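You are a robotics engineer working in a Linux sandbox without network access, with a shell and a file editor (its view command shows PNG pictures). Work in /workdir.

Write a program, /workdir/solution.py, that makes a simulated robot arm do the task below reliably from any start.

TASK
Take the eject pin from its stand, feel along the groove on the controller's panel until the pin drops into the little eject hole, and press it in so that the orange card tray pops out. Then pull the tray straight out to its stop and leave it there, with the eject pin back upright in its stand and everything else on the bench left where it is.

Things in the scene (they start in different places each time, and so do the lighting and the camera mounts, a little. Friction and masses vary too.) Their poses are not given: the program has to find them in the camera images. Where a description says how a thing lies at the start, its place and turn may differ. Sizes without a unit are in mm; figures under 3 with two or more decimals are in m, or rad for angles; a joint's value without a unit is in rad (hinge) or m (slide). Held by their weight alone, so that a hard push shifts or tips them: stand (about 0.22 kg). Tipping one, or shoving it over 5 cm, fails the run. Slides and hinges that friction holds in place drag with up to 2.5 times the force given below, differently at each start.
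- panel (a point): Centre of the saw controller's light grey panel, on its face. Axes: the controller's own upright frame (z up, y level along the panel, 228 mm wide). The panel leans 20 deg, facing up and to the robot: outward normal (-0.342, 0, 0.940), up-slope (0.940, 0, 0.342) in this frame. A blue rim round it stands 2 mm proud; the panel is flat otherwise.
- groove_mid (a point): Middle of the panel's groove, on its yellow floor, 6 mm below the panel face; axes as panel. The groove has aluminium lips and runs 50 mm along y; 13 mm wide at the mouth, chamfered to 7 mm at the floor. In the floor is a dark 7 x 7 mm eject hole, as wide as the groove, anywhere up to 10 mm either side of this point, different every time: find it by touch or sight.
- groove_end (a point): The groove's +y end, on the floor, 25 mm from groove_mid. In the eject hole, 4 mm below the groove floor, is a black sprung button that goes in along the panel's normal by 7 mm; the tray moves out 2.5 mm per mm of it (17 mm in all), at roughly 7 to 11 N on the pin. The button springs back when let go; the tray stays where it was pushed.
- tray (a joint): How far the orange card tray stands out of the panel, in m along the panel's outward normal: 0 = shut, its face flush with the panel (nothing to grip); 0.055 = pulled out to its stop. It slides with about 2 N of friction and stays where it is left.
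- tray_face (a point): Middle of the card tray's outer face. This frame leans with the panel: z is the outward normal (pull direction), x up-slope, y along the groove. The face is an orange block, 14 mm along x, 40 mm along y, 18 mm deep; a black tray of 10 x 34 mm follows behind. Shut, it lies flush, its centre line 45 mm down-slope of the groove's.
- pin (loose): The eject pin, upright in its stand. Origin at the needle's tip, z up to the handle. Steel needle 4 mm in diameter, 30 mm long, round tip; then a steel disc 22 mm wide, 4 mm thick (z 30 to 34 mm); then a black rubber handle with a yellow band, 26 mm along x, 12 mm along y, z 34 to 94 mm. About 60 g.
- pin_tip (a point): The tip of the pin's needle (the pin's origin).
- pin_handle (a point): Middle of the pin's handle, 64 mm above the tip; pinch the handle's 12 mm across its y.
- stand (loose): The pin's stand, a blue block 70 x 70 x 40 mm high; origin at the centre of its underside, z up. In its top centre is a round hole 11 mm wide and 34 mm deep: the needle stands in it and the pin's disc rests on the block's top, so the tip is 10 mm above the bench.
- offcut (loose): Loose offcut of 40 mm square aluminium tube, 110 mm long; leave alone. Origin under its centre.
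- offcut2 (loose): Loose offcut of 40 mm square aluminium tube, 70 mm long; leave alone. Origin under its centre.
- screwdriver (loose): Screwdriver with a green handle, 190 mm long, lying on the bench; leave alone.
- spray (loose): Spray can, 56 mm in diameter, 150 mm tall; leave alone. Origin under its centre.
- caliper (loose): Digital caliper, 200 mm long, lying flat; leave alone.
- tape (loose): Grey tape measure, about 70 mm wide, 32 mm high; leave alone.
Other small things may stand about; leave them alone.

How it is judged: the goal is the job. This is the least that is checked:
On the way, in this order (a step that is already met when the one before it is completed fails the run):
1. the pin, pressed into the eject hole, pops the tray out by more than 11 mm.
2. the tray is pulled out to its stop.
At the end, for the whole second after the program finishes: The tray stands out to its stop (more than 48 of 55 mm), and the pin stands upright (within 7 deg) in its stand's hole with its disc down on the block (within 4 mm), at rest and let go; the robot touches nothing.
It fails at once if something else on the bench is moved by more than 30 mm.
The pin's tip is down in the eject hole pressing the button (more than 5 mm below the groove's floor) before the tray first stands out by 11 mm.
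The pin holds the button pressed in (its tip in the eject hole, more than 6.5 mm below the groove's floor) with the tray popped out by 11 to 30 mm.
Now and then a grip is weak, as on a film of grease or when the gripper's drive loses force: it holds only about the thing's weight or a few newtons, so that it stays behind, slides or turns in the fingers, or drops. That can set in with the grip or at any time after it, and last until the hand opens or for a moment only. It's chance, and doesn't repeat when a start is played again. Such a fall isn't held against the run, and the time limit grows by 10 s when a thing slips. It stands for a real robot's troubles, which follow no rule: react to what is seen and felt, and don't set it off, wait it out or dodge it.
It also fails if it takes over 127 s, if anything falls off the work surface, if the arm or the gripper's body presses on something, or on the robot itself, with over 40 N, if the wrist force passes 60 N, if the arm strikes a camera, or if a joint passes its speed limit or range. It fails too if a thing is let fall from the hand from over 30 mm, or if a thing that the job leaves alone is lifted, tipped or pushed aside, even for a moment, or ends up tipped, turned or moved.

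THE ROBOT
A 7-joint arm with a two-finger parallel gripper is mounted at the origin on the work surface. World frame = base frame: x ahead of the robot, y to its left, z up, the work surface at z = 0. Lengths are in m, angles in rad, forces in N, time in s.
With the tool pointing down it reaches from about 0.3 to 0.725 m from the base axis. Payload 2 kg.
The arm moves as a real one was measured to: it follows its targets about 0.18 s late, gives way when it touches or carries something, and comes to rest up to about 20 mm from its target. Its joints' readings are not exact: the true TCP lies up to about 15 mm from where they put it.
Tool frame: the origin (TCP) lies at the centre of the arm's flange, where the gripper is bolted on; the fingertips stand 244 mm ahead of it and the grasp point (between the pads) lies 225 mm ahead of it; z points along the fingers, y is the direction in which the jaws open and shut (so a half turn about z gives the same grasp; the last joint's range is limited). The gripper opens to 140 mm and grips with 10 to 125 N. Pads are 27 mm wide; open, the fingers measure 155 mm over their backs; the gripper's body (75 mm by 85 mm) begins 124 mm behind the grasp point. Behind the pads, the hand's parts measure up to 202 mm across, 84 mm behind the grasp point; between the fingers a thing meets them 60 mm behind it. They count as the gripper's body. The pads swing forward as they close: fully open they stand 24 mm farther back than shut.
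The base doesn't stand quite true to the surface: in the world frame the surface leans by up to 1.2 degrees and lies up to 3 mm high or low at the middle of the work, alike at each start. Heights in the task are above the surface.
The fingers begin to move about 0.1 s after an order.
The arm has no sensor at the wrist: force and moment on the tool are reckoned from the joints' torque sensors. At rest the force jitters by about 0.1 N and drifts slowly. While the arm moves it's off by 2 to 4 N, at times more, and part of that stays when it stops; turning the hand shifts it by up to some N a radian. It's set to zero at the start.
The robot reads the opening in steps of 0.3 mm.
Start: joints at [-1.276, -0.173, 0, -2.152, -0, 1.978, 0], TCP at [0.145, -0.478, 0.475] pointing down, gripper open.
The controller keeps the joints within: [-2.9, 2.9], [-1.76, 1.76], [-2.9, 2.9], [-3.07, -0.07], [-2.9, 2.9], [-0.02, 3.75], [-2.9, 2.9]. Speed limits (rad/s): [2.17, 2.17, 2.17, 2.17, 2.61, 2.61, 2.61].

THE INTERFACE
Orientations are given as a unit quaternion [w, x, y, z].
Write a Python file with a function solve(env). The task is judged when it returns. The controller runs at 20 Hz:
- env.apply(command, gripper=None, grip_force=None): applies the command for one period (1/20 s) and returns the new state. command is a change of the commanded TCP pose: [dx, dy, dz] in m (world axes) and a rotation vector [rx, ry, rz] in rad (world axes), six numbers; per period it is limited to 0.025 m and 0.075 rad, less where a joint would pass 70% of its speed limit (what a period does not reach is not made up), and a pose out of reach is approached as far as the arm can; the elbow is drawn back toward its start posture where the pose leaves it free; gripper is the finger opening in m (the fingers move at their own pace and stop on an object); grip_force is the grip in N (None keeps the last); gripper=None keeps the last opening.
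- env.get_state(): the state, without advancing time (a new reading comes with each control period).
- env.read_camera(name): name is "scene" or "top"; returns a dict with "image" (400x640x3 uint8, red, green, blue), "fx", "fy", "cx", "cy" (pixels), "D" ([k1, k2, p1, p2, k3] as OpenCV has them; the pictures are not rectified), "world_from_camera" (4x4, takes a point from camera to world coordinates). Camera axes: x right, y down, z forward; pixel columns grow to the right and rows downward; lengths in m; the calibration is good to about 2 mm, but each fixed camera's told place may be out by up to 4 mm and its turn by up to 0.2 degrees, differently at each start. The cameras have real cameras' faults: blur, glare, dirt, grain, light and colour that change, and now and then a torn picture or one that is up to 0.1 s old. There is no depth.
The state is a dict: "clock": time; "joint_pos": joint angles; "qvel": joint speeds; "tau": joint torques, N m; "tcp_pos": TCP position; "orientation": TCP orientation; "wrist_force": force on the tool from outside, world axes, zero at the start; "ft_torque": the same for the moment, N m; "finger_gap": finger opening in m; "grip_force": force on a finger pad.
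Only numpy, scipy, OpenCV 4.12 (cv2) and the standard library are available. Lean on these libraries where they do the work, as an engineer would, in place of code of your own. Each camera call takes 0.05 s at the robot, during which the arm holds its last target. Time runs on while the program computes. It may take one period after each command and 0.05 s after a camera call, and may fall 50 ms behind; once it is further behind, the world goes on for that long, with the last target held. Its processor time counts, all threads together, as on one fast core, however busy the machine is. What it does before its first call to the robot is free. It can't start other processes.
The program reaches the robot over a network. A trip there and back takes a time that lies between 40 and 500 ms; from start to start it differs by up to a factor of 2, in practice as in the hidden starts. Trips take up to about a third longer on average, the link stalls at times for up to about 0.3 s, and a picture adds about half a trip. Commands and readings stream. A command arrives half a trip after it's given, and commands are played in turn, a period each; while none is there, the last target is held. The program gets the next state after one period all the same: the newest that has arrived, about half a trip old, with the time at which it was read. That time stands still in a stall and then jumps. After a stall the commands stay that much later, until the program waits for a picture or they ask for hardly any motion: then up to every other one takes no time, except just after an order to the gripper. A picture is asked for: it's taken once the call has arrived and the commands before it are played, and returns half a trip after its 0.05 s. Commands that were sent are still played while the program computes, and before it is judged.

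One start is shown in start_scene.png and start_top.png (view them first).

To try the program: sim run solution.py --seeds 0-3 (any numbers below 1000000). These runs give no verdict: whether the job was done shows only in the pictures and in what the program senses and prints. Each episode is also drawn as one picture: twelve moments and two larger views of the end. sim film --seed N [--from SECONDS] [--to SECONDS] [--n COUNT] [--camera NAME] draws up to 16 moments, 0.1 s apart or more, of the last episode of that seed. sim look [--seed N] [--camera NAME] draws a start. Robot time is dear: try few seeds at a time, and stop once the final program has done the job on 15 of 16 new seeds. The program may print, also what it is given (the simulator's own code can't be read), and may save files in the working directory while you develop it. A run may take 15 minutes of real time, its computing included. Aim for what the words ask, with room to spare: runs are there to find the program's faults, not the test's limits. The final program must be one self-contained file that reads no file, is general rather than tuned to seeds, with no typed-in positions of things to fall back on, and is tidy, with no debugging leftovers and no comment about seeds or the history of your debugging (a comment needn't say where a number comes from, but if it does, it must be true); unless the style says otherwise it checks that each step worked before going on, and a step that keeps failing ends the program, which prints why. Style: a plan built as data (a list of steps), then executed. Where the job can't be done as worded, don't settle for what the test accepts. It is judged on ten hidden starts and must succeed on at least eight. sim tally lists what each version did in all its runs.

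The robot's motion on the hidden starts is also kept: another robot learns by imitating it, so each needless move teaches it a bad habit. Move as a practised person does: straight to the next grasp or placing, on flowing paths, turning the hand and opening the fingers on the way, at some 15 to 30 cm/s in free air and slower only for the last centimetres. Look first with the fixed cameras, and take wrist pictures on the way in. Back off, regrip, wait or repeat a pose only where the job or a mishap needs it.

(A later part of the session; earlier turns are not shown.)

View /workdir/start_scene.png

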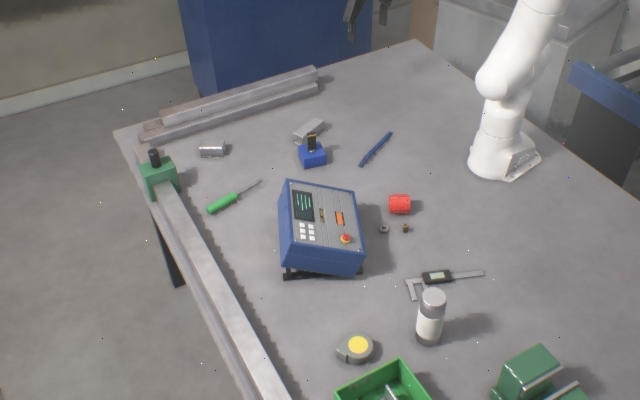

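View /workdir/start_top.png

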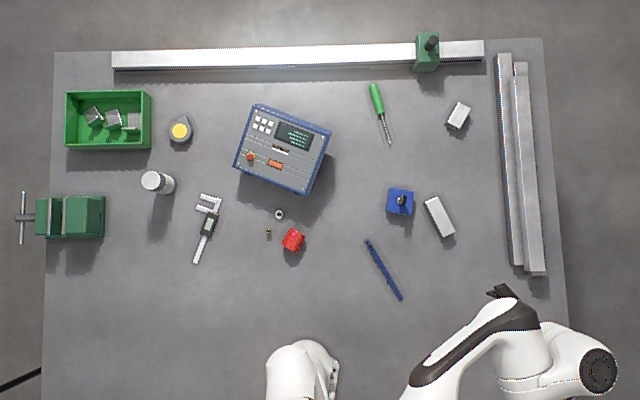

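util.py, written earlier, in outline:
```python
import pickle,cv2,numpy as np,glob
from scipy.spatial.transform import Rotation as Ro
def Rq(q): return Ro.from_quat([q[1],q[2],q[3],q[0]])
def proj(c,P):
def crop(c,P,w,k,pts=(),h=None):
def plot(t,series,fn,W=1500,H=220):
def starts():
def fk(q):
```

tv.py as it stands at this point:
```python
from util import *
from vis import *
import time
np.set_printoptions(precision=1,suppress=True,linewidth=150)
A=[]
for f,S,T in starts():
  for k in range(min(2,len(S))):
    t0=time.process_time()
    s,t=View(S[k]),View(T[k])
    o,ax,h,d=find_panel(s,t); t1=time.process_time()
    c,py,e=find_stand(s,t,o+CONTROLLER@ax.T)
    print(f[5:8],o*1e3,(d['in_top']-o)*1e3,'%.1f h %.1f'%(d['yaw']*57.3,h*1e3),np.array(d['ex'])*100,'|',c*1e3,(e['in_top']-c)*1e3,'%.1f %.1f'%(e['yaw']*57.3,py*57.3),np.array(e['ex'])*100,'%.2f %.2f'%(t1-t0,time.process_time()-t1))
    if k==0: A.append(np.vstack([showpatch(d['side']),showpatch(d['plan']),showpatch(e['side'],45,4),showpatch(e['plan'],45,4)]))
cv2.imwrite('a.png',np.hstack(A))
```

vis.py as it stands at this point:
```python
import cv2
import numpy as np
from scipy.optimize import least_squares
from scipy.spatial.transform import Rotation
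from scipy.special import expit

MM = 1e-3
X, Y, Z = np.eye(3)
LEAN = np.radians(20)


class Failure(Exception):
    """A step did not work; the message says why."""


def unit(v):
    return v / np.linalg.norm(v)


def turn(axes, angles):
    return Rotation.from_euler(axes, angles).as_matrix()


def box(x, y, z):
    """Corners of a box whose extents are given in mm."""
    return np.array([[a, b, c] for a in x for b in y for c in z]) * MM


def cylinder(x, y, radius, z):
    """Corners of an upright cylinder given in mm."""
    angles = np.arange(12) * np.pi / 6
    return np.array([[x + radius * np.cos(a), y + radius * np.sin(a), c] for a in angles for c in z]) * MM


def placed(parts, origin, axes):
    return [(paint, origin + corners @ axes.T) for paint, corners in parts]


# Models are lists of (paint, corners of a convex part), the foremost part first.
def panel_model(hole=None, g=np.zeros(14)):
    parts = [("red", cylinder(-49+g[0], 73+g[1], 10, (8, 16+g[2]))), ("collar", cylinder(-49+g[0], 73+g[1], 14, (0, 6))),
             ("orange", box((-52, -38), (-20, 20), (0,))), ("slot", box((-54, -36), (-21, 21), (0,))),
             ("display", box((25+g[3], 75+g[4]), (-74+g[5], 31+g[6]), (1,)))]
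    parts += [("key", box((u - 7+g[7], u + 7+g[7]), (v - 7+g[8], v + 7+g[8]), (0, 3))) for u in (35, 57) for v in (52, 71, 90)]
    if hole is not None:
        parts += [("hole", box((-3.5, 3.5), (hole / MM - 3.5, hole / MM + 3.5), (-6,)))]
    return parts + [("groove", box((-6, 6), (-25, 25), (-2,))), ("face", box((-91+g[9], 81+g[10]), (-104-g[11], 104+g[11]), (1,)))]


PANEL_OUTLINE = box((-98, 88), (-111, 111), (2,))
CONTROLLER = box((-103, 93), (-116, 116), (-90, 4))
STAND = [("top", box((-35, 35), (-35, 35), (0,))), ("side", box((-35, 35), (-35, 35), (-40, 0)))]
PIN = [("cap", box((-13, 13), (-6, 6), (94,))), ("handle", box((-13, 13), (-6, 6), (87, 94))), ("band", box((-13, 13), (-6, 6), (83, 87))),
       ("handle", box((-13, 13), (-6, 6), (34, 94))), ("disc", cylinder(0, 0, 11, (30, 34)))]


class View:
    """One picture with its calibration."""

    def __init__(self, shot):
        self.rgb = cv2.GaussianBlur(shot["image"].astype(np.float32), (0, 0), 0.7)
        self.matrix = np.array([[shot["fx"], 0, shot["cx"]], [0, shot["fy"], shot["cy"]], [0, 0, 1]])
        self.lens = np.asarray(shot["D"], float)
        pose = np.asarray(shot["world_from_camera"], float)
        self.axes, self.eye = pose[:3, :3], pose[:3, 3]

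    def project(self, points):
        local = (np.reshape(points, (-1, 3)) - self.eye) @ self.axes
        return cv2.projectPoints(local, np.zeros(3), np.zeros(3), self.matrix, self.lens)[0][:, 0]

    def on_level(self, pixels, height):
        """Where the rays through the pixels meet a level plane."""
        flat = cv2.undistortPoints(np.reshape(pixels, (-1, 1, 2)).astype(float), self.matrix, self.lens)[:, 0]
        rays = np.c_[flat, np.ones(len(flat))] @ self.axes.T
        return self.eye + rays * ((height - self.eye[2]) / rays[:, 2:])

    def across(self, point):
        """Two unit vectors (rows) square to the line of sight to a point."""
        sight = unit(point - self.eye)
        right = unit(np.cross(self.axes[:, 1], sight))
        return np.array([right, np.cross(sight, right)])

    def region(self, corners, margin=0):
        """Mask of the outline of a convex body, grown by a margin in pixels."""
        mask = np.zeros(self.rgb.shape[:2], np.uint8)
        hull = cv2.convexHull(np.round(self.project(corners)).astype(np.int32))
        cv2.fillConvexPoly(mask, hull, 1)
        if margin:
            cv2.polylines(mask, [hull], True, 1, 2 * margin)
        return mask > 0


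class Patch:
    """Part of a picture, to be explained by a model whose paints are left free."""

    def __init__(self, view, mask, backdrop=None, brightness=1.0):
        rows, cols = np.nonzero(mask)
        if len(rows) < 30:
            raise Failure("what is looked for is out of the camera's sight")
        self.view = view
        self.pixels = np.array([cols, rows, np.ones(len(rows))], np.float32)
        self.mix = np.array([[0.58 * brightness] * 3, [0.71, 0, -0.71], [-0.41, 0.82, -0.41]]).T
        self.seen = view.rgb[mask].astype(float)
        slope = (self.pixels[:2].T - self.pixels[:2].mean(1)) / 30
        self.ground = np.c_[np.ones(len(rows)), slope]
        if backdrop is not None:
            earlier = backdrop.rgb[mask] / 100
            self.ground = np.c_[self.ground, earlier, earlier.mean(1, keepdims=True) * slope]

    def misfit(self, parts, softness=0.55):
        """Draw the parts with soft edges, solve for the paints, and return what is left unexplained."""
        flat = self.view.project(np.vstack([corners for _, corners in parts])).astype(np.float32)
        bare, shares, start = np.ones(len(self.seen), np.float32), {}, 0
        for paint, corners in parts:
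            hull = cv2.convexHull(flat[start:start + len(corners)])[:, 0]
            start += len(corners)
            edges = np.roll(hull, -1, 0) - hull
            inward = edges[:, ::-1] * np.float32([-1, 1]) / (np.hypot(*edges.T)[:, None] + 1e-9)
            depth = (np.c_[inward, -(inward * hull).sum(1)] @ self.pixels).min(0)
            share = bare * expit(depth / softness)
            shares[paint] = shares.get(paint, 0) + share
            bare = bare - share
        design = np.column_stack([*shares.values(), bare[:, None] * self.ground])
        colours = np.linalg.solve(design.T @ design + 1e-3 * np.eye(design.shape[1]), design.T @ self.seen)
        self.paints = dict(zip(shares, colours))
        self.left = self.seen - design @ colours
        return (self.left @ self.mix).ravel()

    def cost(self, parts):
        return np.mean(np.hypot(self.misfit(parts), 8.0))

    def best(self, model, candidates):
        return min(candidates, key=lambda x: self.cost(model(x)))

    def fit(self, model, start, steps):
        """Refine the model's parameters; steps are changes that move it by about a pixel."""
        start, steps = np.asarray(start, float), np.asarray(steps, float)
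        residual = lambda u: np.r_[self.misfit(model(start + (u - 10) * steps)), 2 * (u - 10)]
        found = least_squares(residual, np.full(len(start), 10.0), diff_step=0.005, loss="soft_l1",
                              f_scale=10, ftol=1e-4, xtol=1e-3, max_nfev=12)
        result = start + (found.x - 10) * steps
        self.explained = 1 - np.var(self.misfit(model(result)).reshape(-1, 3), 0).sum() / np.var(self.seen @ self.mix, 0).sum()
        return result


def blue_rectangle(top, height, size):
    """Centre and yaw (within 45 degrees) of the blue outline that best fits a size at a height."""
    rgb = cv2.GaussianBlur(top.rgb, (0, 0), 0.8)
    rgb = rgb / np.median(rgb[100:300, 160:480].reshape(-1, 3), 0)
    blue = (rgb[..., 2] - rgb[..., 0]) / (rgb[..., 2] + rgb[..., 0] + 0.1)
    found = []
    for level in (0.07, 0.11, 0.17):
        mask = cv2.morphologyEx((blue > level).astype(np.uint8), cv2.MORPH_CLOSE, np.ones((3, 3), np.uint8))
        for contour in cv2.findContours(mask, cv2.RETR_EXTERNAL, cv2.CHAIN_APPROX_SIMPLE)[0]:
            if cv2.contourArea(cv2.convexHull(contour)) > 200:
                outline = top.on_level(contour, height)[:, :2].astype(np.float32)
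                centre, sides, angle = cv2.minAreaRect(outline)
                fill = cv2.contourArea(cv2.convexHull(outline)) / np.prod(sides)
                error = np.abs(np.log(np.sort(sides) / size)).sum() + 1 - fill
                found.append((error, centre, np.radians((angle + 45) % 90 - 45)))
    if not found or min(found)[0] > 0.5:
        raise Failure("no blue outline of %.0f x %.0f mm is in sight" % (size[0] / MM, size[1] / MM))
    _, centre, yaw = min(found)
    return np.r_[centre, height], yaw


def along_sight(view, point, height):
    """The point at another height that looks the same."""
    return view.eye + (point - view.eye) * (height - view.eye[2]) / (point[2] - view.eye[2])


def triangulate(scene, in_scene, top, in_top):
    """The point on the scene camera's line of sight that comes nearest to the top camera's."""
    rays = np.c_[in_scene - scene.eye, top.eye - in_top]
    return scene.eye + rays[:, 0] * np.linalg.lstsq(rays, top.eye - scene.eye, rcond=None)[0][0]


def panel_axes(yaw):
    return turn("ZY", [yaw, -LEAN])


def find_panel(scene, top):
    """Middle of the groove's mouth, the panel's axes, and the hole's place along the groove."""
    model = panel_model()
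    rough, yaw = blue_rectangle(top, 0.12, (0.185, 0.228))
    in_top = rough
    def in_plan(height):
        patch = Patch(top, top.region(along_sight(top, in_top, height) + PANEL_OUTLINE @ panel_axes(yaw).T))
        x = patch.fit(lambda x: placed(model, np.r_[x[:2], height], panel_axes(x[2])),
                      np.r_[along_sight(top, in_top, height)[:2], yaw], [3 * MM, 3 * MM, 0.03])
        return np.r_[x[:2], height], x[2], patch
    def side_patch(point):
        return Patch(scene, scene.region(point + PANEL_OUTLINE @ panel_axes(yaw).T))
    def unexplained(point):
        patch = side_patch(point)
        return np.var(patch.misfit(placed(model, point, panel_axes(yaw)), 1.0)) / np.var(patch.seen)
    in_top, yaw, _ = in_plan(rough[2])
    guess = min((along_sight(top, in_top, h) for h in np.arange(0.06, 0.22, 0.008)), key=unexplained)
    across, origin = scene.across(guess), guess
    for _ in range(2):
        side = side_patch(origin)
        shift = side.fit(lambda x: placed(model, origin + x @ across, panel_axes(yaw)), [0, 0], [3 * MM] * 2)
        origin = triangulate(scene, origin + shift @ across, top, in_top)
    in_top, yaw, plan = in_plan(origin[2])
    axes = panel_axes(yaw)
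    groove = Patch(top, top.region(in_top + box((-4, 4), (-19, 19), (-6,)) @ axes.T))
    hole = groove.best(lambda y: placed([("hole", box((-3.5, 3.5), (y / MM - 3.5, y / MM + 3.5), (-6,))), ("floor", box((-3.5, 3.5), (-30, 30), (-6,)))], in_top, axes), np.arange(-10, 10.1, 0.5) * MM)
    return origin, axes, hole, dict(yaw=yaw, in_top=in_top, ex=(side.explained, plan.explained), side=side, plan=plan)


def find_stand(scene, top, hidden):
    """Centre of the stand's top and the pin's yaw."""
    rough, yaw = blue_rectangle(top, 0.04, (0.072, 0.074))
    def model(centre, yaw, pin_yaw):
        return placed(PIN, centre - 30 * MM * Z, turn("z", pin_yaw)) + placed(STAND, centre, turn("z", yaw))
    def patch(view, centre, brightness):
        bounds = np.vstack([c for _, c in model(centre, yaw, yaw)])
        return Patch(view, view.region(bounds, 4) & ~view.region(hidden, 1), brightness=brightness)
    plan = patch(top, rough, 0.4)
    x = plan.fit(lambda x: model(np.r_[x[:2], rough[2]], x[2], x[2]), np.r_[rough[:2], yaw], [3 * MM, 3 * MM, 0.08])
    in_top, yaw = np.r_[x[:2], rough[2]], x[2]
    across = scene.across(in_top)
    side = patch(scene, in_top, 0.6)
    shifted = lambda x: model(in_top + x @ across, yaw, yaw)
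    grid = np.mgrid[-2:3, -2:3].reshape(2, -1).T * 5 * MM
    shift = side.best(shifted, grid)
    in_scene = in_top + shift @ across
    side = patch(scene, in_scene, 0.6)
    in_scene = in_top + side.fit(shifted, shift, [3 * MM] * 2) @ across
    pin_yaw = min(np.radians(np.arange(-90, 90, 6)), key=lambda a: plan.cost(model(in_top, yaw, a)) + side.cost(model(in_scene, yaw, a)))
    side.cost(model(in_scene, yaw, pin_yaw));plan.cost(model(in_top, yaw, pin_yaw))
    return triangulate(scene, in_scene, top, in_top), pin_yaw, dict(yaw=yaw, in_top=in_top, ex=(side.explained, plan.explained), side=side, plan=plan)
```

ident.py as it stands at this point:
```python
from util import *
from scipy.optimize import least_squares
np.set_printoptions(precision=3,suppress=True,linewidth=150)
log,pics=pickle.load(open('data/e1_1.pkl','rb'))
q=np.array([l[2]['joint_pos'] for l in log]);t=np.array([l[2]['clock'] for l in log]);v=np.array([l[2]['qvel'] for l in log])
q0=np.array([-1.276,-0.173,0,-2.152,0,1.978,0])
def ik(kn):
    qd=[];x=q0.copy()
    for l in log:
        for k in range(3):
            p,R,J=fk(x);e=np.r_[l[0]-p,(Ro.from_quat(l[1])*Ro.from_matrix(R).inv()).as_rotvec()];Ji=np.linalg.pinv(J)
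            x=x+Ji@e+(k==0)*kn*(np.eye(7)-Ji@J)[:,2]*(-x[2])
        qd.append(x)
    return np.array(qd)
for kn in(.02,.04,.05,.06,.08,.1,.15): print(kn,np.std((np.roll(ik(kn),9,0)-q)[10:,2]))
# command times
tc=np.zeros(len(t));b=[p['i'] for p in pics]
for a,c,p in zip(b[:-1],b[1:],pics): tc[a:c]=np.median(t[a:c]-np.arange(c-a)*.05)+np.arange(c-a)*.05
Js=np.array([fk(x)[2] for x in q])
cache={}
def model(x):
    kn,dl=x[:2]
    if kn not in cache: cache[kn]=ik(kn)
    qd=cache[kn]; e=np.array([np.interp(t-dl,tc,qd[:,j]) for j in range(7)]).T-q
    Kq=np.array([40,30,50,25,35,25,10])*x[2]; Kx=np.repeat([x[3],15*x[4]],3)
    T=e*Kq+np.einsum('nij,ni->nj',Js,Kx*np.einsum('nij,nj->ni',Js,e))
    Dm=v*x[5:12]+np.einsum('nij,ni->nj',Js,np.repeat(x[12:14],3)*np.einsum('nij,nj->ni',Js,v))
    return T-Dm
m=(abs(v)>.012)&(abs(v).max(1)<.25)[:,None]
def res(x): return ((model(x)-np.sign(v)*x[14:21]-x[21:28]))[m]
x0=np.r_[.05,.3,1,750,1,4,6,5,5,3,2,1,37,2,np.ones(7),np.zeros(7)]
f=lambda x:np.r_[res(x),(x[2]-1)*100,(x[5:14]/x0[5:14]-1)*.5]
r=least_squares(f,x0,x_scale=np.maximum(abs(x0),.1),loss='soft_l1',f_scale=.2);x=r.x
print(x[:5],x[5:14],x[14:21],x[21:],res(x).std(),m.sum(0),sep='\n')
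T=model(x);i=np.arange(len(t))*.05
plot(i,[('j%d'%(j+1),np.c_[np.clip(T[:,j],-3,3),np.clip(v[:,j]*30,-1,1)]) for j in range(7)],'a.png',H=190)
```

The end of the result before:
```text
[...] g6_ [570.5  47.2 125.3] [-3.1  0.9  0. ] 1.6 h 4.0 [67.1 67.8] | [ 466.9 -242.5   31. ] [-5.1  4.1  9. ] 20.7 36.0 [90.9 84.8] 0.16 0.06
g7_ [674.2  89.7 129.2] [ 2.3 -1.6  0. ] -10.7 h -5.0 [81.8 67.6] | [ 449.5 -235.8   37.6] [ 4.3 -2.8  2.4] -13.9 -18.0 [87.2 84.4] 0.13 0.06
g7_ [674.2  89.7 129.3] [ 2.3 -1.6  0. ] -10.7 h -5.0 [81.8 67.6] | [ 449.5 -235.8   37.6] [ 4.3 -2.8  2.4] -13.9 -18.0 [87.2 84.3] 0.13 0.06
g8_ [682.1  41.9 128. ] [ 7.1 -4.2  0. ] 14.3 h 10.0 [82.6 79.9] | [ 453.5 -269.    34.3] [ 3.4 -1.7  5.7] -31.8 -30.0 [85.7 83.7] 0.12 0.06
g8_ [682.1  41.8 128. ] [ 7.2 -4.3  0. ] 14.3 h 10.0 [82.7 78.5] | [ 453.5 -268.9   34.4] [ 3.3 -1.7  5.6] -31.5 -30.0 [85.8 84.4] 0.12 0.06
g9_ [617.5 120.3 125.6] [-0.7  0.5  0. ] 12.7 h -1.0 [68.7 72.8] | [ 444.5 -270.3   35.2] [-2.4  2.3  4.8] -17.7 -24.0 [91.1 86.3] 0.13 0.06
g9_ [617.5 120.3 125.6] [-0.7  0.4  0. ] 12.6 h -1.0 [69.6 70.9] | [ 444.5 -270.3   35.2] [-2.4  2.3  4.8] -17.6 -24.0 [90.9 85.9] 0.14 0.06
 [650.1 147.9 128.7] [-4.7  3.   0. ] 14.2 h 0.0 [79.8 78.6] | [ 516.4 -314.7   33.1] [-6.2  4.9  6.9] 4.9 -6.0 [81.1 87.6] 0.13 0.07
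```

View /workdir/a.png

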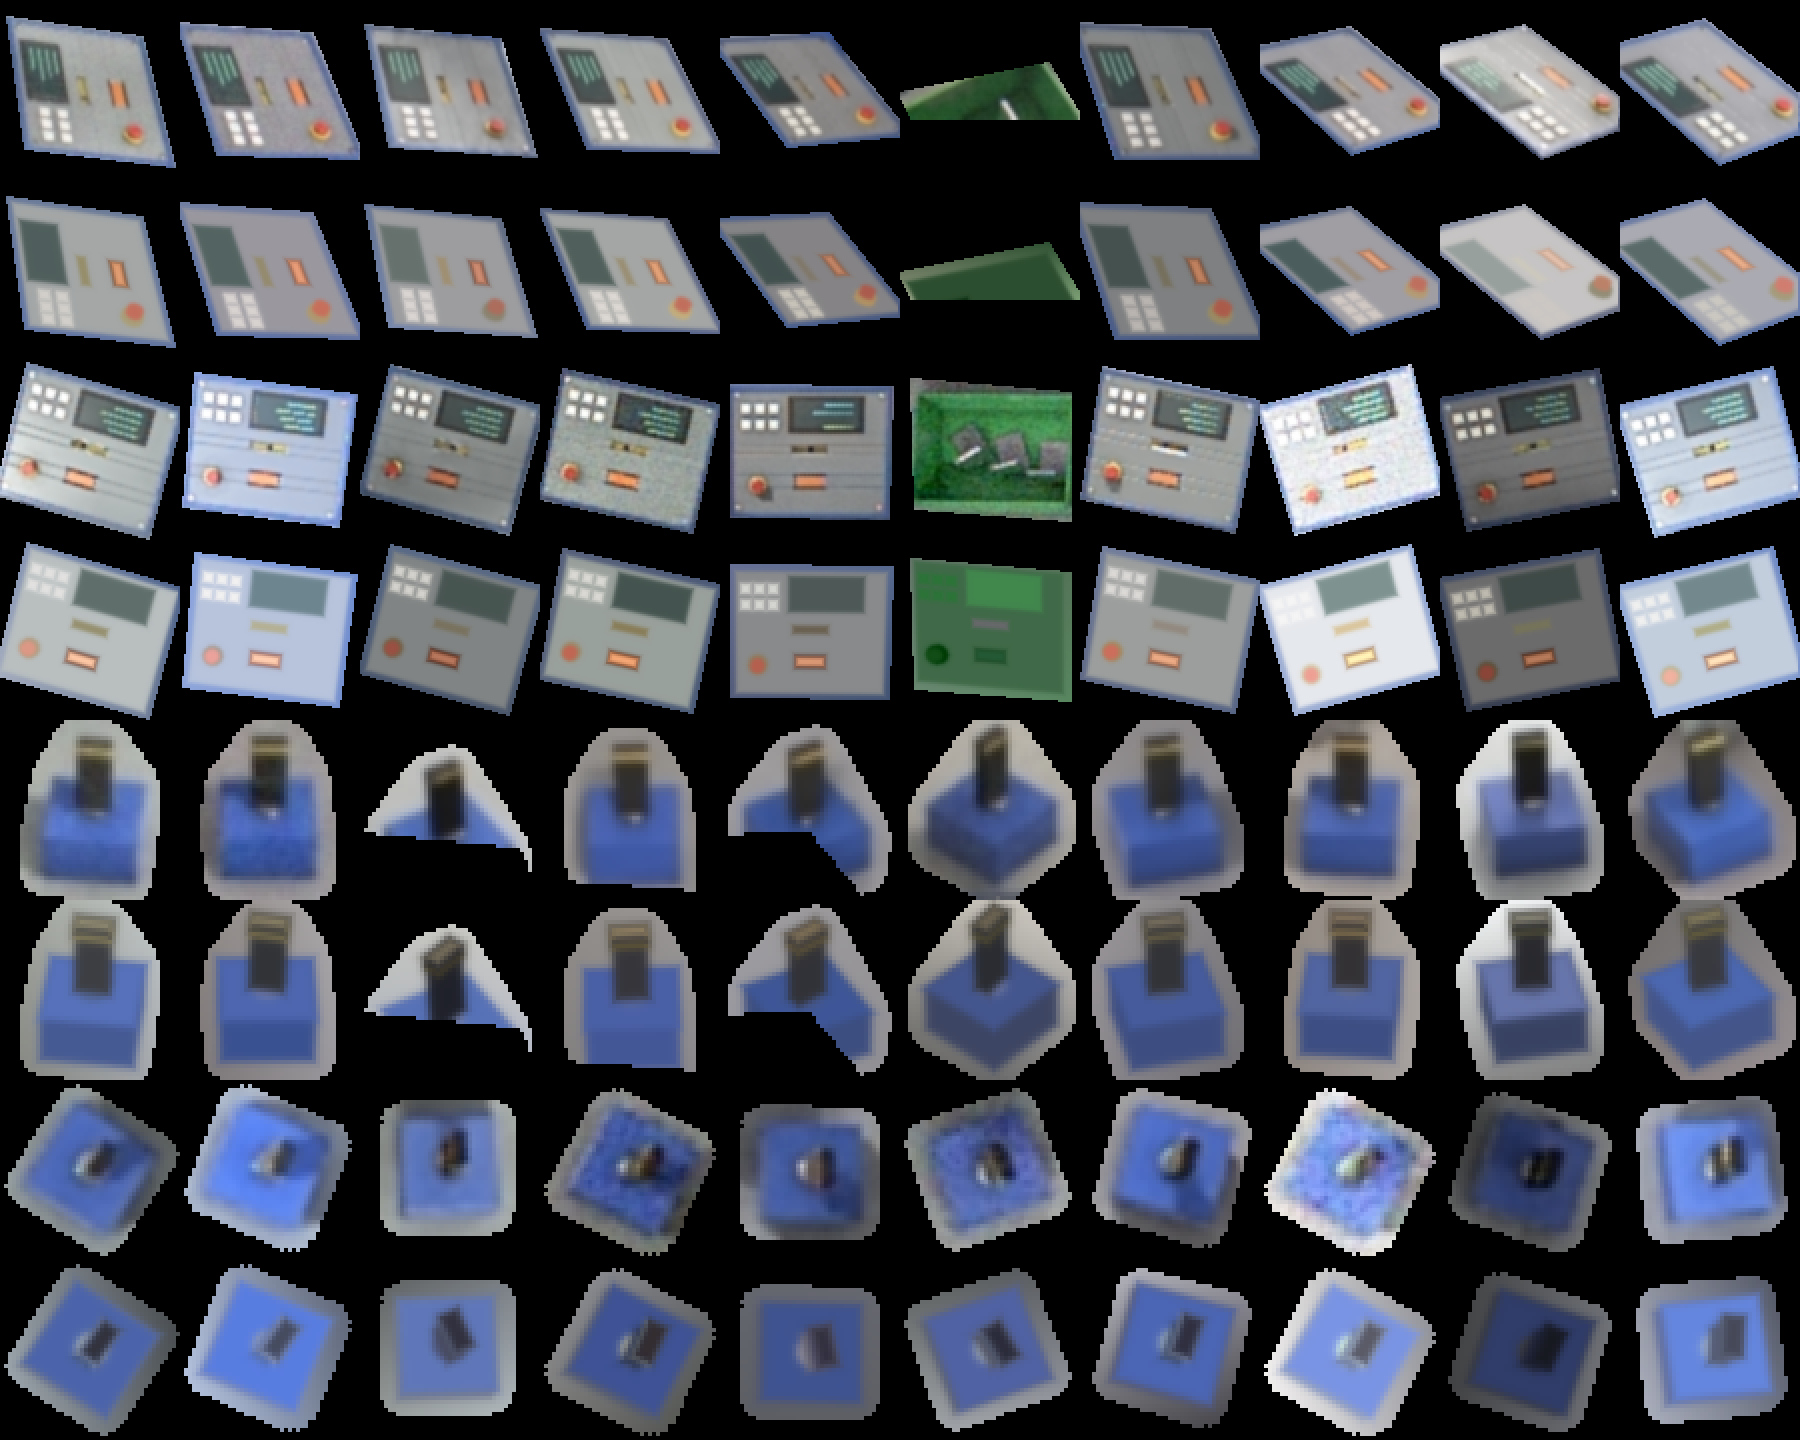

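```bash
cd /workdir; python3 - <<'E'
s=open('vis.py').read()
s=s.replace("share = bare * expit(depth / softness)","share = np.maximum(bare - expit(-depth / softness), 0)")
s=s.replace("blue = (rgb[..., 2] - rgb[..., 0]) / (rgb[..., 2] + rgb[..., 0] + 0.1)","other = np.maximum(rgb[..., :2].mean(2), rgb[..., 1] - 0.1 * rgb[..., 2])\n    blue = (rgb[..., 2] - other) / (rgb[..., 2] + other + 0.1)").replace("(0.07, 0.11, 0.17)","(0.05, 0.09, 0.14)")
open('vis.py','w').write(s)
E
cat > cal.py <<'E'
from util import *
from vis import *
np.set_printoptions(precision=1,suppress=True,linewidth=170)
G=[];H=[]
for f,S,T in starts():
    s,t=View(S[0]),View(T[0]); o,ax,h,d=find_panel(s,t)
    for nm,v,p,o0 in(('top',t,d['plan'],d['in_top']),('sc',s,d['side'],o)):
        ac=v.across(o0)
        x=p.fit(lambda x:placed(panel_model(None,np.r_[x[3:],0,0]),o0+x[:2]@ac,panel_axes(x[2])),np.r_[0,0,d['yaw'],np.zeros(12)],np.r_[3e-3,3e-3,.03,np.ones(12)*3])
        G.append(np.r_[x[:2]*1e3,(x[2]-d['yaw'])*57,x[3:]])
    c,py,e=find_stand(s,t,o+CONTROLLER@ax.T); ac=s.across(c)
    def m(x):
        pin=[("handle", box((-13, 13), (-6, 6), (x[3], 94))), ("band", box((-13, 13), (-6, 6), (x[3]-x[4],94))),("handle", box((-13, 13), (-6, 6), (34, 94))), ("disc", cylinder(0, 0, 11, (30, 34)))]
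        return placed(pin,c+x[:2]@ac-.03*Z+x[5]*ac[0]+x[6]*ac[1],turn('z',x[2]))+placed(STAND,c+x[:2]@ac,turn('z',e['yaw']))
    x=e['side'].fit(m,[0,0,e['yaw'],87,4,0,0],[3e-3,3e-3,.2,3,3,3e-3,3e-3]); print(x*[1e3,1e3,57.3,1,1,1e3,1e3],'%.1f %.1f'%(e['yaw']*57.3,py*57.3))
G=np.array(G);print(np.median(G[::2],0),G[::2].std(0),np.median(G[1::2],0),G[1::2].std(0),sep='\n')
E
python3 cal.py
```

```text
[  0.1   0.2 -30.1  93.9  11.6  -0.1   0.2] -33.8 -30.0
[  0.3   0.2 -21.5  94.    6.9  -0.6   0.4] -23.8 -30.0
[ 0.   0.1 18.8 94.   8.1  0.   1.3] 2.2 24.0
[  0.2   1.7 -22.1  94.    5.4  -0.3   0.9] -27.2 -18.0
[-0.   0.2  1.3 94.  13.1  0.   0. ] -0.0 6.0
[-0.1  0.3 30.4 93.9  9.1  0.4 -0.3] 20.6 30.0
[  0.4   0.3 -19.3  93.9   5.1  -0.7   0.9] -13.6 -12.0
[  0.3   0.9 -25.7  94.1   9.   -0.6  -1.6] -31.7 -30.0
[  0.5   0.2 -26.8  94.    6.9  -0.7   0.7] -17.4 -24.0
[ 0.9  0.3 12.9 94.   8.3 -1.2 -0.5] 4.8 6.0
[-0.8 -0.4  0.1 -0.7 -1.7  1.3 -2.9  0.6 -2.1 -0.6  0.  -1.7  1.3 -0.6  1.3]
[0.5 0.6 0.2 1.1 0.7 8.4 0.6 0.7 0.8 0.7 0.3 0.6 1.9 1.5 0.7]
[ 0.4  0.6  0.4 -0.5 -1.2 -3.6 -3.   1.3 -2.7 -0.9 -1.6 -6.6  3.2 -1.  -0.8]
[1.  1.9 0.3 1.5 4.  0.7 2.1 0.7 4.8 3.8 1.6 3.6 1.6 2.5 2.5]
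```

```bash
cd /workdir; cat > arm.py <<'E'
import numpy as np
from scipy.interpolate import BSpline
from scipy.spatial.transform import Rotation
from vis import *
#BEGIN
# ------------------------------------------------------------------------------------- the arm

PERIOD = 0.05
FINGERTIPS = 244 * MM
LINKS = [(0, 0.333, 0), (0, 0, -1), (0, 0.316, 1), (0.0825, 0, 1), (-0.0825, 0.384, -1), (0, 0, 1), (0.088, 0.107, 1)]
# The arm's springs, joint friction and sag, fitted to logged free motion.
JOINT_STIFFNESS = np.diag([40.0, 30, 50, 25, 35, 25, 10])
HAND_STIFFNESS = np.diag([400.0] * 3 + [15.0] * 3)
FRICTION = np.array([0.76, 1.12, 0.67, 0.97, 1.0, 0.55, 0.5])
SAG = np.array([0, -1.29, 0, 0.91, 0, 0, 0])
ELBOW_PULL = 0.036


def jacobian(joints):
    frame, axes, origins = np.eye(4), [], []
    for (a, d, twist), angle in zip(LINKS, joints):
        c, s, flat = np.cos(angle), np.sin(angle), 1 - abs(twist)
        frame = frame @ [[c, -s, 0, a], [s * flat, c * flat, -twist, -twist * d],
                         [s * twist, c * twist, flat, flat * d], [0, 0, 0, 1]]
        axes.append(frame[:3, 2])
        origins.append(frame[:3, 3])
    return np.vstack([np.cross(axes, frame[:3, 3] - np.array(origins)).T, np.transpose(axes)])


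def flange_change(new, old):
    """Shift and rotation vector of the flange between two (fingertip point, axes) poses."""
    shift = new[0] - old[0] - (new[1] - old[1])[:, 2] * FINGERTIPS
    return np.r_[shift, Rotation.from_matrix(new[1] @ old[1].T).as_rotvec()]


def ease(u):
    return u ** 3 * (10 - 15 * u + 6 * u * u)


class Arm:
    """Leads the point between the fingertips along paths, making up for joint friction, sag and lag."""

    def __init__(self, env):
        self.env = env
        self.read(env.get_state())
        self.aim = self.sent = (self.point, self.axes)
        self.aims = [self.aim] * 30
        self.lag = 10.0
        self.lead, self.trim = np.zeros(6), np.zeros(6)
        self.order = {}

    def read(self, state):
        self.state = state
        self.axes = Rotation.from_quat(np.roll(state["orientation"], -1)).as_matrix()
        self.point = state["tcp_pos"] + self.axes[:, 2] * FINGERTIPS
        self.force = np.asarray(state["wrist_force"])
        self.gap = state["finger_gap"]

    @property
    def due(self):
        """The aim that the newest reading should have reached."""
        return self.aims[-1 - int(round(self.lag))]

    def fingers(self, gap, force=None):
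        self.order = {"gripper": gap, "grip_force": force}

    def step(self, point, axes=None, against=None):
        """One period. While it leans against something, the hand gives way instead of holding its path."""
        aim = (np.array(point), self.aim[1] if axes is None else axes)
        joints = self.state["joint_pos"]
        jac = jacobian(joints)
        inverse = np.linalg.pinv(jac)
        motion = flange_change(aim, self.aim)
        elbow = joints[2] - np.clip(joints[2], -0.03, 0.03)
        rates = (inverse @ motion - ELBOW_PULL * elbow * (np.eye(7) - inverse @ jac)[2]) / PERIOD
        recent = np.array([past[0] for past in self.aims])
        speed = np.linalg.norm(recent[-1] - recent[-int(self.lag) - 3]) / ((int(self.lag) + 2) * PERIOD)
        if against is None:
            error = flange_change(self.due, (self.point, self.axes)) / (1 + (speed / 0.03) ** 2)
            self.trim += 0.7 * PERIOD * np.clip(error, -TRIM_ERROR, TRIM_ERROR)
            self.learn_lag(recent)
        else:
            error = np.r_[against * 3 * MM, 0, 0, 0]
        sense = np.clip(rates / 0.01 + inverse @ error / 0.003, -1, 1)
        stiffness = JOINT_STIFFNESS + jac.T @ HAND_STIFFNESS @ jac
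        self.lead += 0.5 * (jac @ np.linalg.solve(stiffness, 0.9 * FRICTION * sense + SAG) - self.lead)
        extra = self.lead + self.trim
        target_axes = Rotation.from_rotvec(extra[3:]).as_matrix() @ aim[1]
        target = (aim[0] + extra[:3] + (target_axes - aim[1])[:, 2] * FINGERTIPS, target_axes)
        self.send(flange_change(target, self.sent), inverse)
        self.aim, self.aims = aim, self.aims[1:] + [aim]

    def send(self, command, inverse):
        """Send no more than the controller passes on, so that its target stays known."""
        command = command / max(1, np.linalg.norm(command[:3]) / 0.024, np.linalg.norm(command[3:]) / 0.072,
                                np.abs(inverse @ command).max() / 0.065)
        axes = Rotation.from_rotvec(command[3:]).as_matrix() @ self.sent[1]
        self.sent = (self.sent[0] + command[:3] + (axes - self.sent[1])[:, 2] * FINGERTIPS, axes)
        order, self.order = self.order, {}
        self.read(self.env.apply(command, **order))

    def learn_lag(self, recent):
        nearest = int(np.argmin(np.linalg.norm(recent - self.point, axis=1)))
        if 4 < nearest < len(recent) - 2 and np.linalg.norm(recent[nearest + 1] - recent[nearest]) > 0.1 * PERIOD:
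            self.lag += 0.15 * (len(recent) - 1 - nearest - self.lag)

    def path(self, via, axes=None, speed=0.3, turning=(0, 1)):
        """Poses along a smooth curve that is drawn toward the via points and ends on the last."""
        corners = np.array([self.aim[0], *via])
        degree = min(2, len(corners) - 1)
        knots = np.r_[[0] * degree, np.linspace(0, 1, len(corners) - degree + 1), [1] * degree]
        curve = BSpline(knots, corners, degree)(np.linspace(0, 1, 200))
        along = np.r_[0, np.cumsum(np.linalg.norm(np.diff(curve, axis=0), axis=1))] + np.arange(200) * 1e-9
        first = self.aim[1]
        swing = Rotation.from_matrix((first if axes is None else axes) @ first.T).as_rotvec()
        duration = max(1.7 * along[-1] / speed, 3.2 * np.sqrt(along[-1]), 0.3,
                       1.9 * np.linalg.norm(swing) / (turning[1] - turning[0]))
        count = int(np.ceil(duration / PERIOD))
        for u in np.arange(1, count + 1) / count:
            point = [np.interp(ease(u) * along[-1], along, column) for column in curve.T]
            share = ease(np.clip((u - turning[0]) / (turning[1] - turning[0]), 0, 1))
            yield np.array(point), Rotation.from_rotvec(swing * share).as_matrix() @ first

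    def glide(self, via, axes=None, **pace):
        for pose in self.path(via, axes, **pace):
            self.step(*pose)

    def hold(self, seconds, against=None):
        for _ in range(int(round(seconds / PERIOD))):
            self.step(self.aim[0], against=against)

    def picture(self, camera):
        shot = self.env.read_camera(camera)
        self.read(self.env.get_state())
        self.aims = [self.aim] * len(self.aims)
        return View(shot)


TRIM_ERROR = np.array([3 * MM] * 3 + [0.01] * 3)
E
cat > plantsim.py <<'E'
from util import *
class Env:
    def __init__(s,fs=1,bs=1,delay=7,seed=0):
        r=np.random.default_rng(seed)
        s.q=np.array([-1.276,-0.173,0,-2.152,0,1.978,0]);s.qd=s.q.copy();s.v=np.zeros(7);s.p,s.R,_=fk(s.q);s.t=0
        s.f=np.array([0.76,1.116,0.674,0.97,1.02,0.547,0.499])*fs*r.uniform(.85,1.15,7);s.b=np.array([0,-1.287,0,.908,0,0,0])*bs
        s.buf=[s.st()]*delay
    def st(s):
        p,R,J=fk(s.q);return dict(clock=s.t,joint_pos=s.q.copy(),tcp_pos=p,orientation=np.roll(Ro.from_matrix(R).as_quat(),1),wrist_force=np.zeros(3),finger_gap=.1)
    def get_state(s): return s.buf[0]
    def apply(s,c,**k):
        s.p=s.p+c[:3];s.R=Ro.from_rotvec(c[3:]).as_matrix()@s.R
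        for k in range(3):
            p,R,J=fk(s.qd);e=np.r_[s.p-p,Ro.from_matrix(s.R@R.T).as_rotvec()];Ji=np.linalg.pinv(J)
            s.qd=s.qd+Ji@e+(k==0)*.036*(np.eye(7)-Ji@J)[:,2]*(-s.qd[2])
        J=fk(s.q)[2];K=np.diag([40,30,50,25,35,25,10])+J.T@np.diag([400]*3+[15]*3)@J;A=K*.14;r=K@(s.qd-s.q)-s.b;v=s.v;f=s.f
        for it in range(15):
            for j in range(7):
                g=r[j]-A[j]@v+A[j,j]*v[j]; v[j]=(g-f[j] if g>f[j] else g+f[j] if g<-f[j] else 0)/A[j,j]
        s.q=s.q+.05*v;s.t+=.05;s.buf=s.buf[1:]+[s.st()];return s.buf[0]
if __name__=='__main__':
    from arm import *
    out=[]
    for fs,bs,d in((1,1,7),(.75,.3,11),(1.3,1.7,11)):
        e=Env(fs,bs,d);a=Arm(e);L=[];st=a.step
        def step(*x,**k): st(*x,**k);L.append(np.r_[a.point-a.due[0],a.sent[0]-a.aim[0],a.lag*1e-3])
        a.step=step
        D=turn('ZX',[-.3,np.pi]);p=np.array([.45,-.23,.14])
        a.glide([p+[0,0,.03],p],D);a.hold(1);a.glide([p+[.004,.004,-.1]],speed=.1);a.hold(1.5);a.glide([p+[.002,.007,-.093]]);a.hold(2)
        P=panel_axes(.2);g=np.array([.65,.05,.16]);a.glide([p+[0,0,.1],g+P[:,2]*.1,g+P[:,2]*.03],P@turn('x',np.pi));a.hold(1);a.glide([g+[.003,0,0]],speed=.05);a.hold(2)
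        L=np.array(L)*1e3;out+=[('err',L[:,:3].clip(-6,6)),('lead',L[:,3:])]; 
    n=min(len(o[1]) for o in out);plot(np.arange(n)*.05,[(k,v[:n]) for k,v in out],'a.png')
E
python3 plantsim.py
```

View /workdir/a.png

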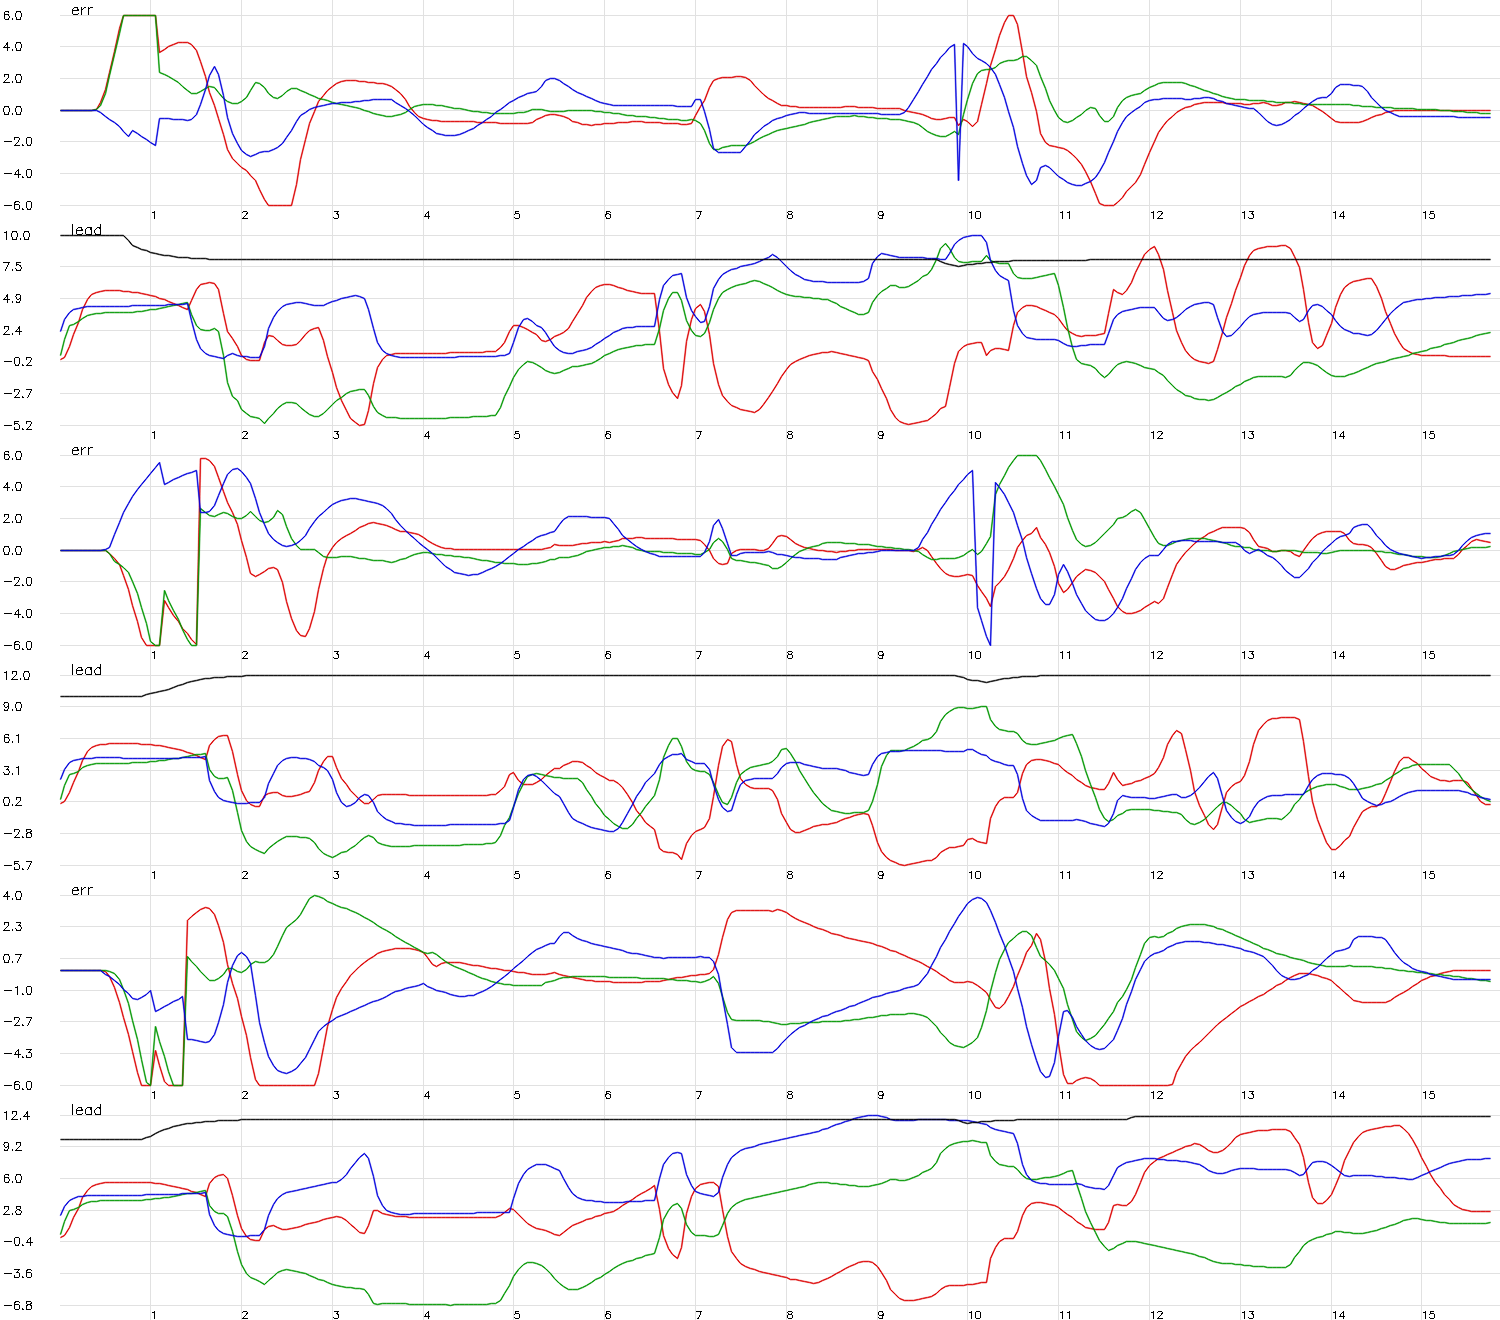

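```bash
cd /workdir; python3 - <<'E'
s=open('vis.py').read()
a=s.index('def panel_model');b=s.index('PANEL_OUTLINE')
s=s[:a]+'''PANEL = [("red", cylinder(-50, 71.5, 10, (8, 15))), ("collar", cylinder(-50, 71.5, 14, (0, 6))),
         ("orange", box((-52, -38), (-20, 20), (0,))), ("slot", box((-54, -36), (-21, 21), (0,))),
         ("display", box((22.5, 75.5), (-76, 30), (1,))),
         *[("key", box((u - 7, u + 7), (v - 7, v + 7), (0, 3))) for u in (35, 57) for v in (50, 69, 88)],
         ("groove", box((-6, 6), (-25, 25), (-2,))), ("face", box((-90, 80), (-105, 105), (1,)))]
'''+s[b:]
s=s.replace("    model = panel_model()\n","    model = PANEL\n")
a=s.index('PIN = [');b=s.index('class View')
s=s[:a]+'''PIN = [("handle", box((-13, 13), (-6, 6), (92, 94))), ("band", box((-13, 13), (-6, 6), (85, 94))),
       ("handle", box((-13, 13), (-6, 6), (34, 94))), ("disc", cylinder(0, 0, 11, (30, 34)))]


'''+s[b:]
s+='''

def finger_model(gap):
    """Both fingers about the point between their tips when shut, z along the fingers."""
    half = gap / MM / 2
    tip = np.sqrt(100 ** 2 - (half - 5) ** 2) - 100
    parts = []
    for side in (1, -1):
        pad = box((-13.5, 13.5), (side * half, side * (half + 7.5)), (tip - 66, tip))
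        link = np.vstack([box((-13.5, 13.5), (side * (half + 2), side * (half + 20)), (tip - 68,)),
                          box((-18, 18), (side * 10, side * 62), (-150,))])
        parts.append([(side, pad), ("link", link)])
    return parts
'''
open('vis.py','w').write(s)
E
cat > th.py <<'E'
from util import *
from vis import *
np.set_printoptions(precision=1,suppress=True,linewidth=170)
log,pics=pickle.load(open('data/e1_1.pkl','rb'))
bg=View(pics[0]['scene']);A=[]
for p in pics[1:]:
    v=View(p['scene']);s=p['s'];R=Rq(s['orientation']).as_matrix();tip=s['tcp_pos']+R[:,2]*.244
    f=finger_model(s['finger_gap']); 
    if (v.eye-tip)@R[:,1]<0:f=f[::-1]
    parts=f[0]+f[1];ac=v.across(tip);h=s['finger_gap']*500+8
    pa=Patch(v,v.region(tip+box((-14,14),(-h,h),(-40,0))@R.T,8),bg)
    m=lambda x:placed(parts,tip+x@ac,R)
    x=pa.best(m,np.mgrid[-3:4,-3:4].reshape(2,-1).T*.006);x=pa.fit(m,x,[.003]*2);print(x*1e3,pa.explained);A.append(showpatch(pa,60,5))
cv2.imwrite('a.png',np.hstack(A))
E
python3 th.py; python3 tv.py | cut -c1-170
```

```bash
cd /workdir; python3 th.py >/dev/null
```

View /workdir/a.png

```text
[-1.5  9.2] 0.9520377270397746
[-1.2  9.8] 0.9149864999977013
[-1.2  8.9] 0.9390497171288856
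[4.5 7.7] 0.9705266334583882
[4.  8.7] 0.9254704021533599
[0.1 5.6] 0.9322594248365201
g0_ [670.9  59.  136.8] [ 6.5 -3.9  0. ] -16.9 h 10.0 [86.9 80.8] | [ 447.6 -184.8   45.9] [ 5.6 -4.1 -5.9] -33.4 -30.0 [89.1 85.7] 0.50 0.21
g0_ [670.9  58.9 137.2] [ 6.5 -3.9  0. ] -16.9 h 10.0 [87.4 80.8] | [ 447.6 -184.8   45.6] [ 5.6 -4.  -5.6] -33.4 -30.0 [89.6 85.7] 0.51 0.22
g2_ [699.8  42.5 130.6] [-2.2  1.1  0. ] -8.3 h -2.0 [84.2 81.8] | [ 447.1 -233.5   41.2] [-4.3  2.8 -1.2] -23.9 -24.0 [89.1 85.3] 0.48 0.21
g2_ [699.7  42.5 130.6] [-2.2  1.1  0. ] -8.3 h -2.0 [85.2 81.9] | [ 447.  -233.4   41. ] [-4.1  2.8 -1. ] -23.9 -24.0 [89.2 85.4] 0.46 0.21
g3_ [683.   -3.3 127.2] [-0.7  0.2  0. ] -14.9 h -2.0 [72.3 79.7] | [ 563.5 -192.6   35.2] [-2.9  1.9  4.8] 2.1 18.0 [95.9 86.1] 0.52 0.18
g3_ [683.2  -3.3 126.5] [-0.7  0.2  0. ] -15.0 h -2.0 [73.  76.5] | [ 563.5 -192.7   34.9] [-3.   1.9  5.1] 2.1 24.0 [95.7 86.1] 0.58 0.21
g4_ [553.   53.1 126.1] [ 6.7 -4.7  0. ] -11.9 h 4.5 [91.1 84.3] | [ 463.7 -257.5   31.8] [ 6.2 -3.5  8.2] -27.2 -18.0 [93.6 83.6] 0.48 0.20
g4_ [553.   53.  126.2] [ 6.7 -4.7  0. ] -11.9 h 4.5 [90.9 84.5] | [ 463.9 -257.5   32. ] [ 6.1 -3.5  8. ] -26.3 -18.0 [93.4 84.4] 0.46 0.21
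g5_ [594.8 -32.4 127.8] [ 0.1 -0.2  0. ] 0.8 h -1.5 [87.2 78.1] | [ 451.9 -231.6   36. ] [0.5 0.  4. ] -0.0 0.0 [95.6 72.3] 0.54 0.22
g5_ [594.8 -32.5 127.8] [ 0.  -0.2  0. ] 0.8 h -1.5 [87.  78.2] | [ 451.9 -231.6   35.9] [0.4 0.1 4.1] -0.2 0.0 [95.5 72.1] 0.55 0.22
g6_ [572.8  54.4 131.2] [-5.8 -5.9  0. ] 1.9 h 3.0 [51.5 69.5] | [ 466.7 -242.9   32.6] [-4.7  3.7  7.4] 20.5 30.0 [92.8 84.7] 0.69 0.20
g6_ [571.2  47.2 125.8] [-3.5  2.1  0. ] 1.8 h 2.5 [69.8 69.3] | [ 466.6 -243.1   32.5] [-4.6  3.7  7.5] 20.7 30.0 [92.8 86. ] 0.43 0.21
g7_ [674.7  90.4 130.1] [ 2.2 -1.6  0. ] -10.4 h 7.5 [85.  68.2] | [ 449.5 -236.    39. ] [ 4.8 -3.2  1. ] -13.8 -12.0 [90.  85.8] 0.55 0.22
g7_ [674.7  90.4 130.1] [ 2.2 -1.6  0. ] -10.4 h 7.5 [85.  68.3] | [ 449.5 -236.    39. ] [ 4.8 -3.2  1. ] -13.7 -12.0 [90.  85.7] 0.53 0.22
g8_ [682.5  42.6 128.5] [ 6.5 -4.   0. ] 14.4 h 9.5 [84.4 83. ] | [ 453.2 -269.3   35.3] [ 4.2 -2.3  4.7] -31.6 -30.0 [88.6 84.6] 0.46 0.22
g8_ [682.5  42.6 128.5] [ 6.5 -4.2  0. ] 14.5 h 9.0 [84.5 81.6] | [ 453.4 -269.    35.6] [ 3.8 -2.1  4.4] -31.1 -30.0 [88.8 85.2] 0.51 0.24
g9_ [618.5 120.8 126.3] [-1.9  1.3  0. ] 12.8 h -2.5 [69.6 76.4] | [ 444.1 -271.2   36.1] [-1.9  1.8  3.9] -17.4 -24.0 [93.8 88.5] 0.54 0.22
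g9_ [618.4 120.8 126.3] [-1.8  1.2  0. ] 12.8 h -2.5 [70.5 73.9] | [ 444.2 -271.1   36.1] [-1.9  1.8  3.9] -17.4 -24.0 [93.7 88.1] 0.56 0.22
 [650.5 148.5 129. ] [-5.1  3.3  0. ] 14.4 h -0.5 [82.1 81.6] | [ 516.3 -315.4   35.3] [-5.5  4.3  4.7] 4.7 6.0 [82.6 90.2] 0.51 0.24
```

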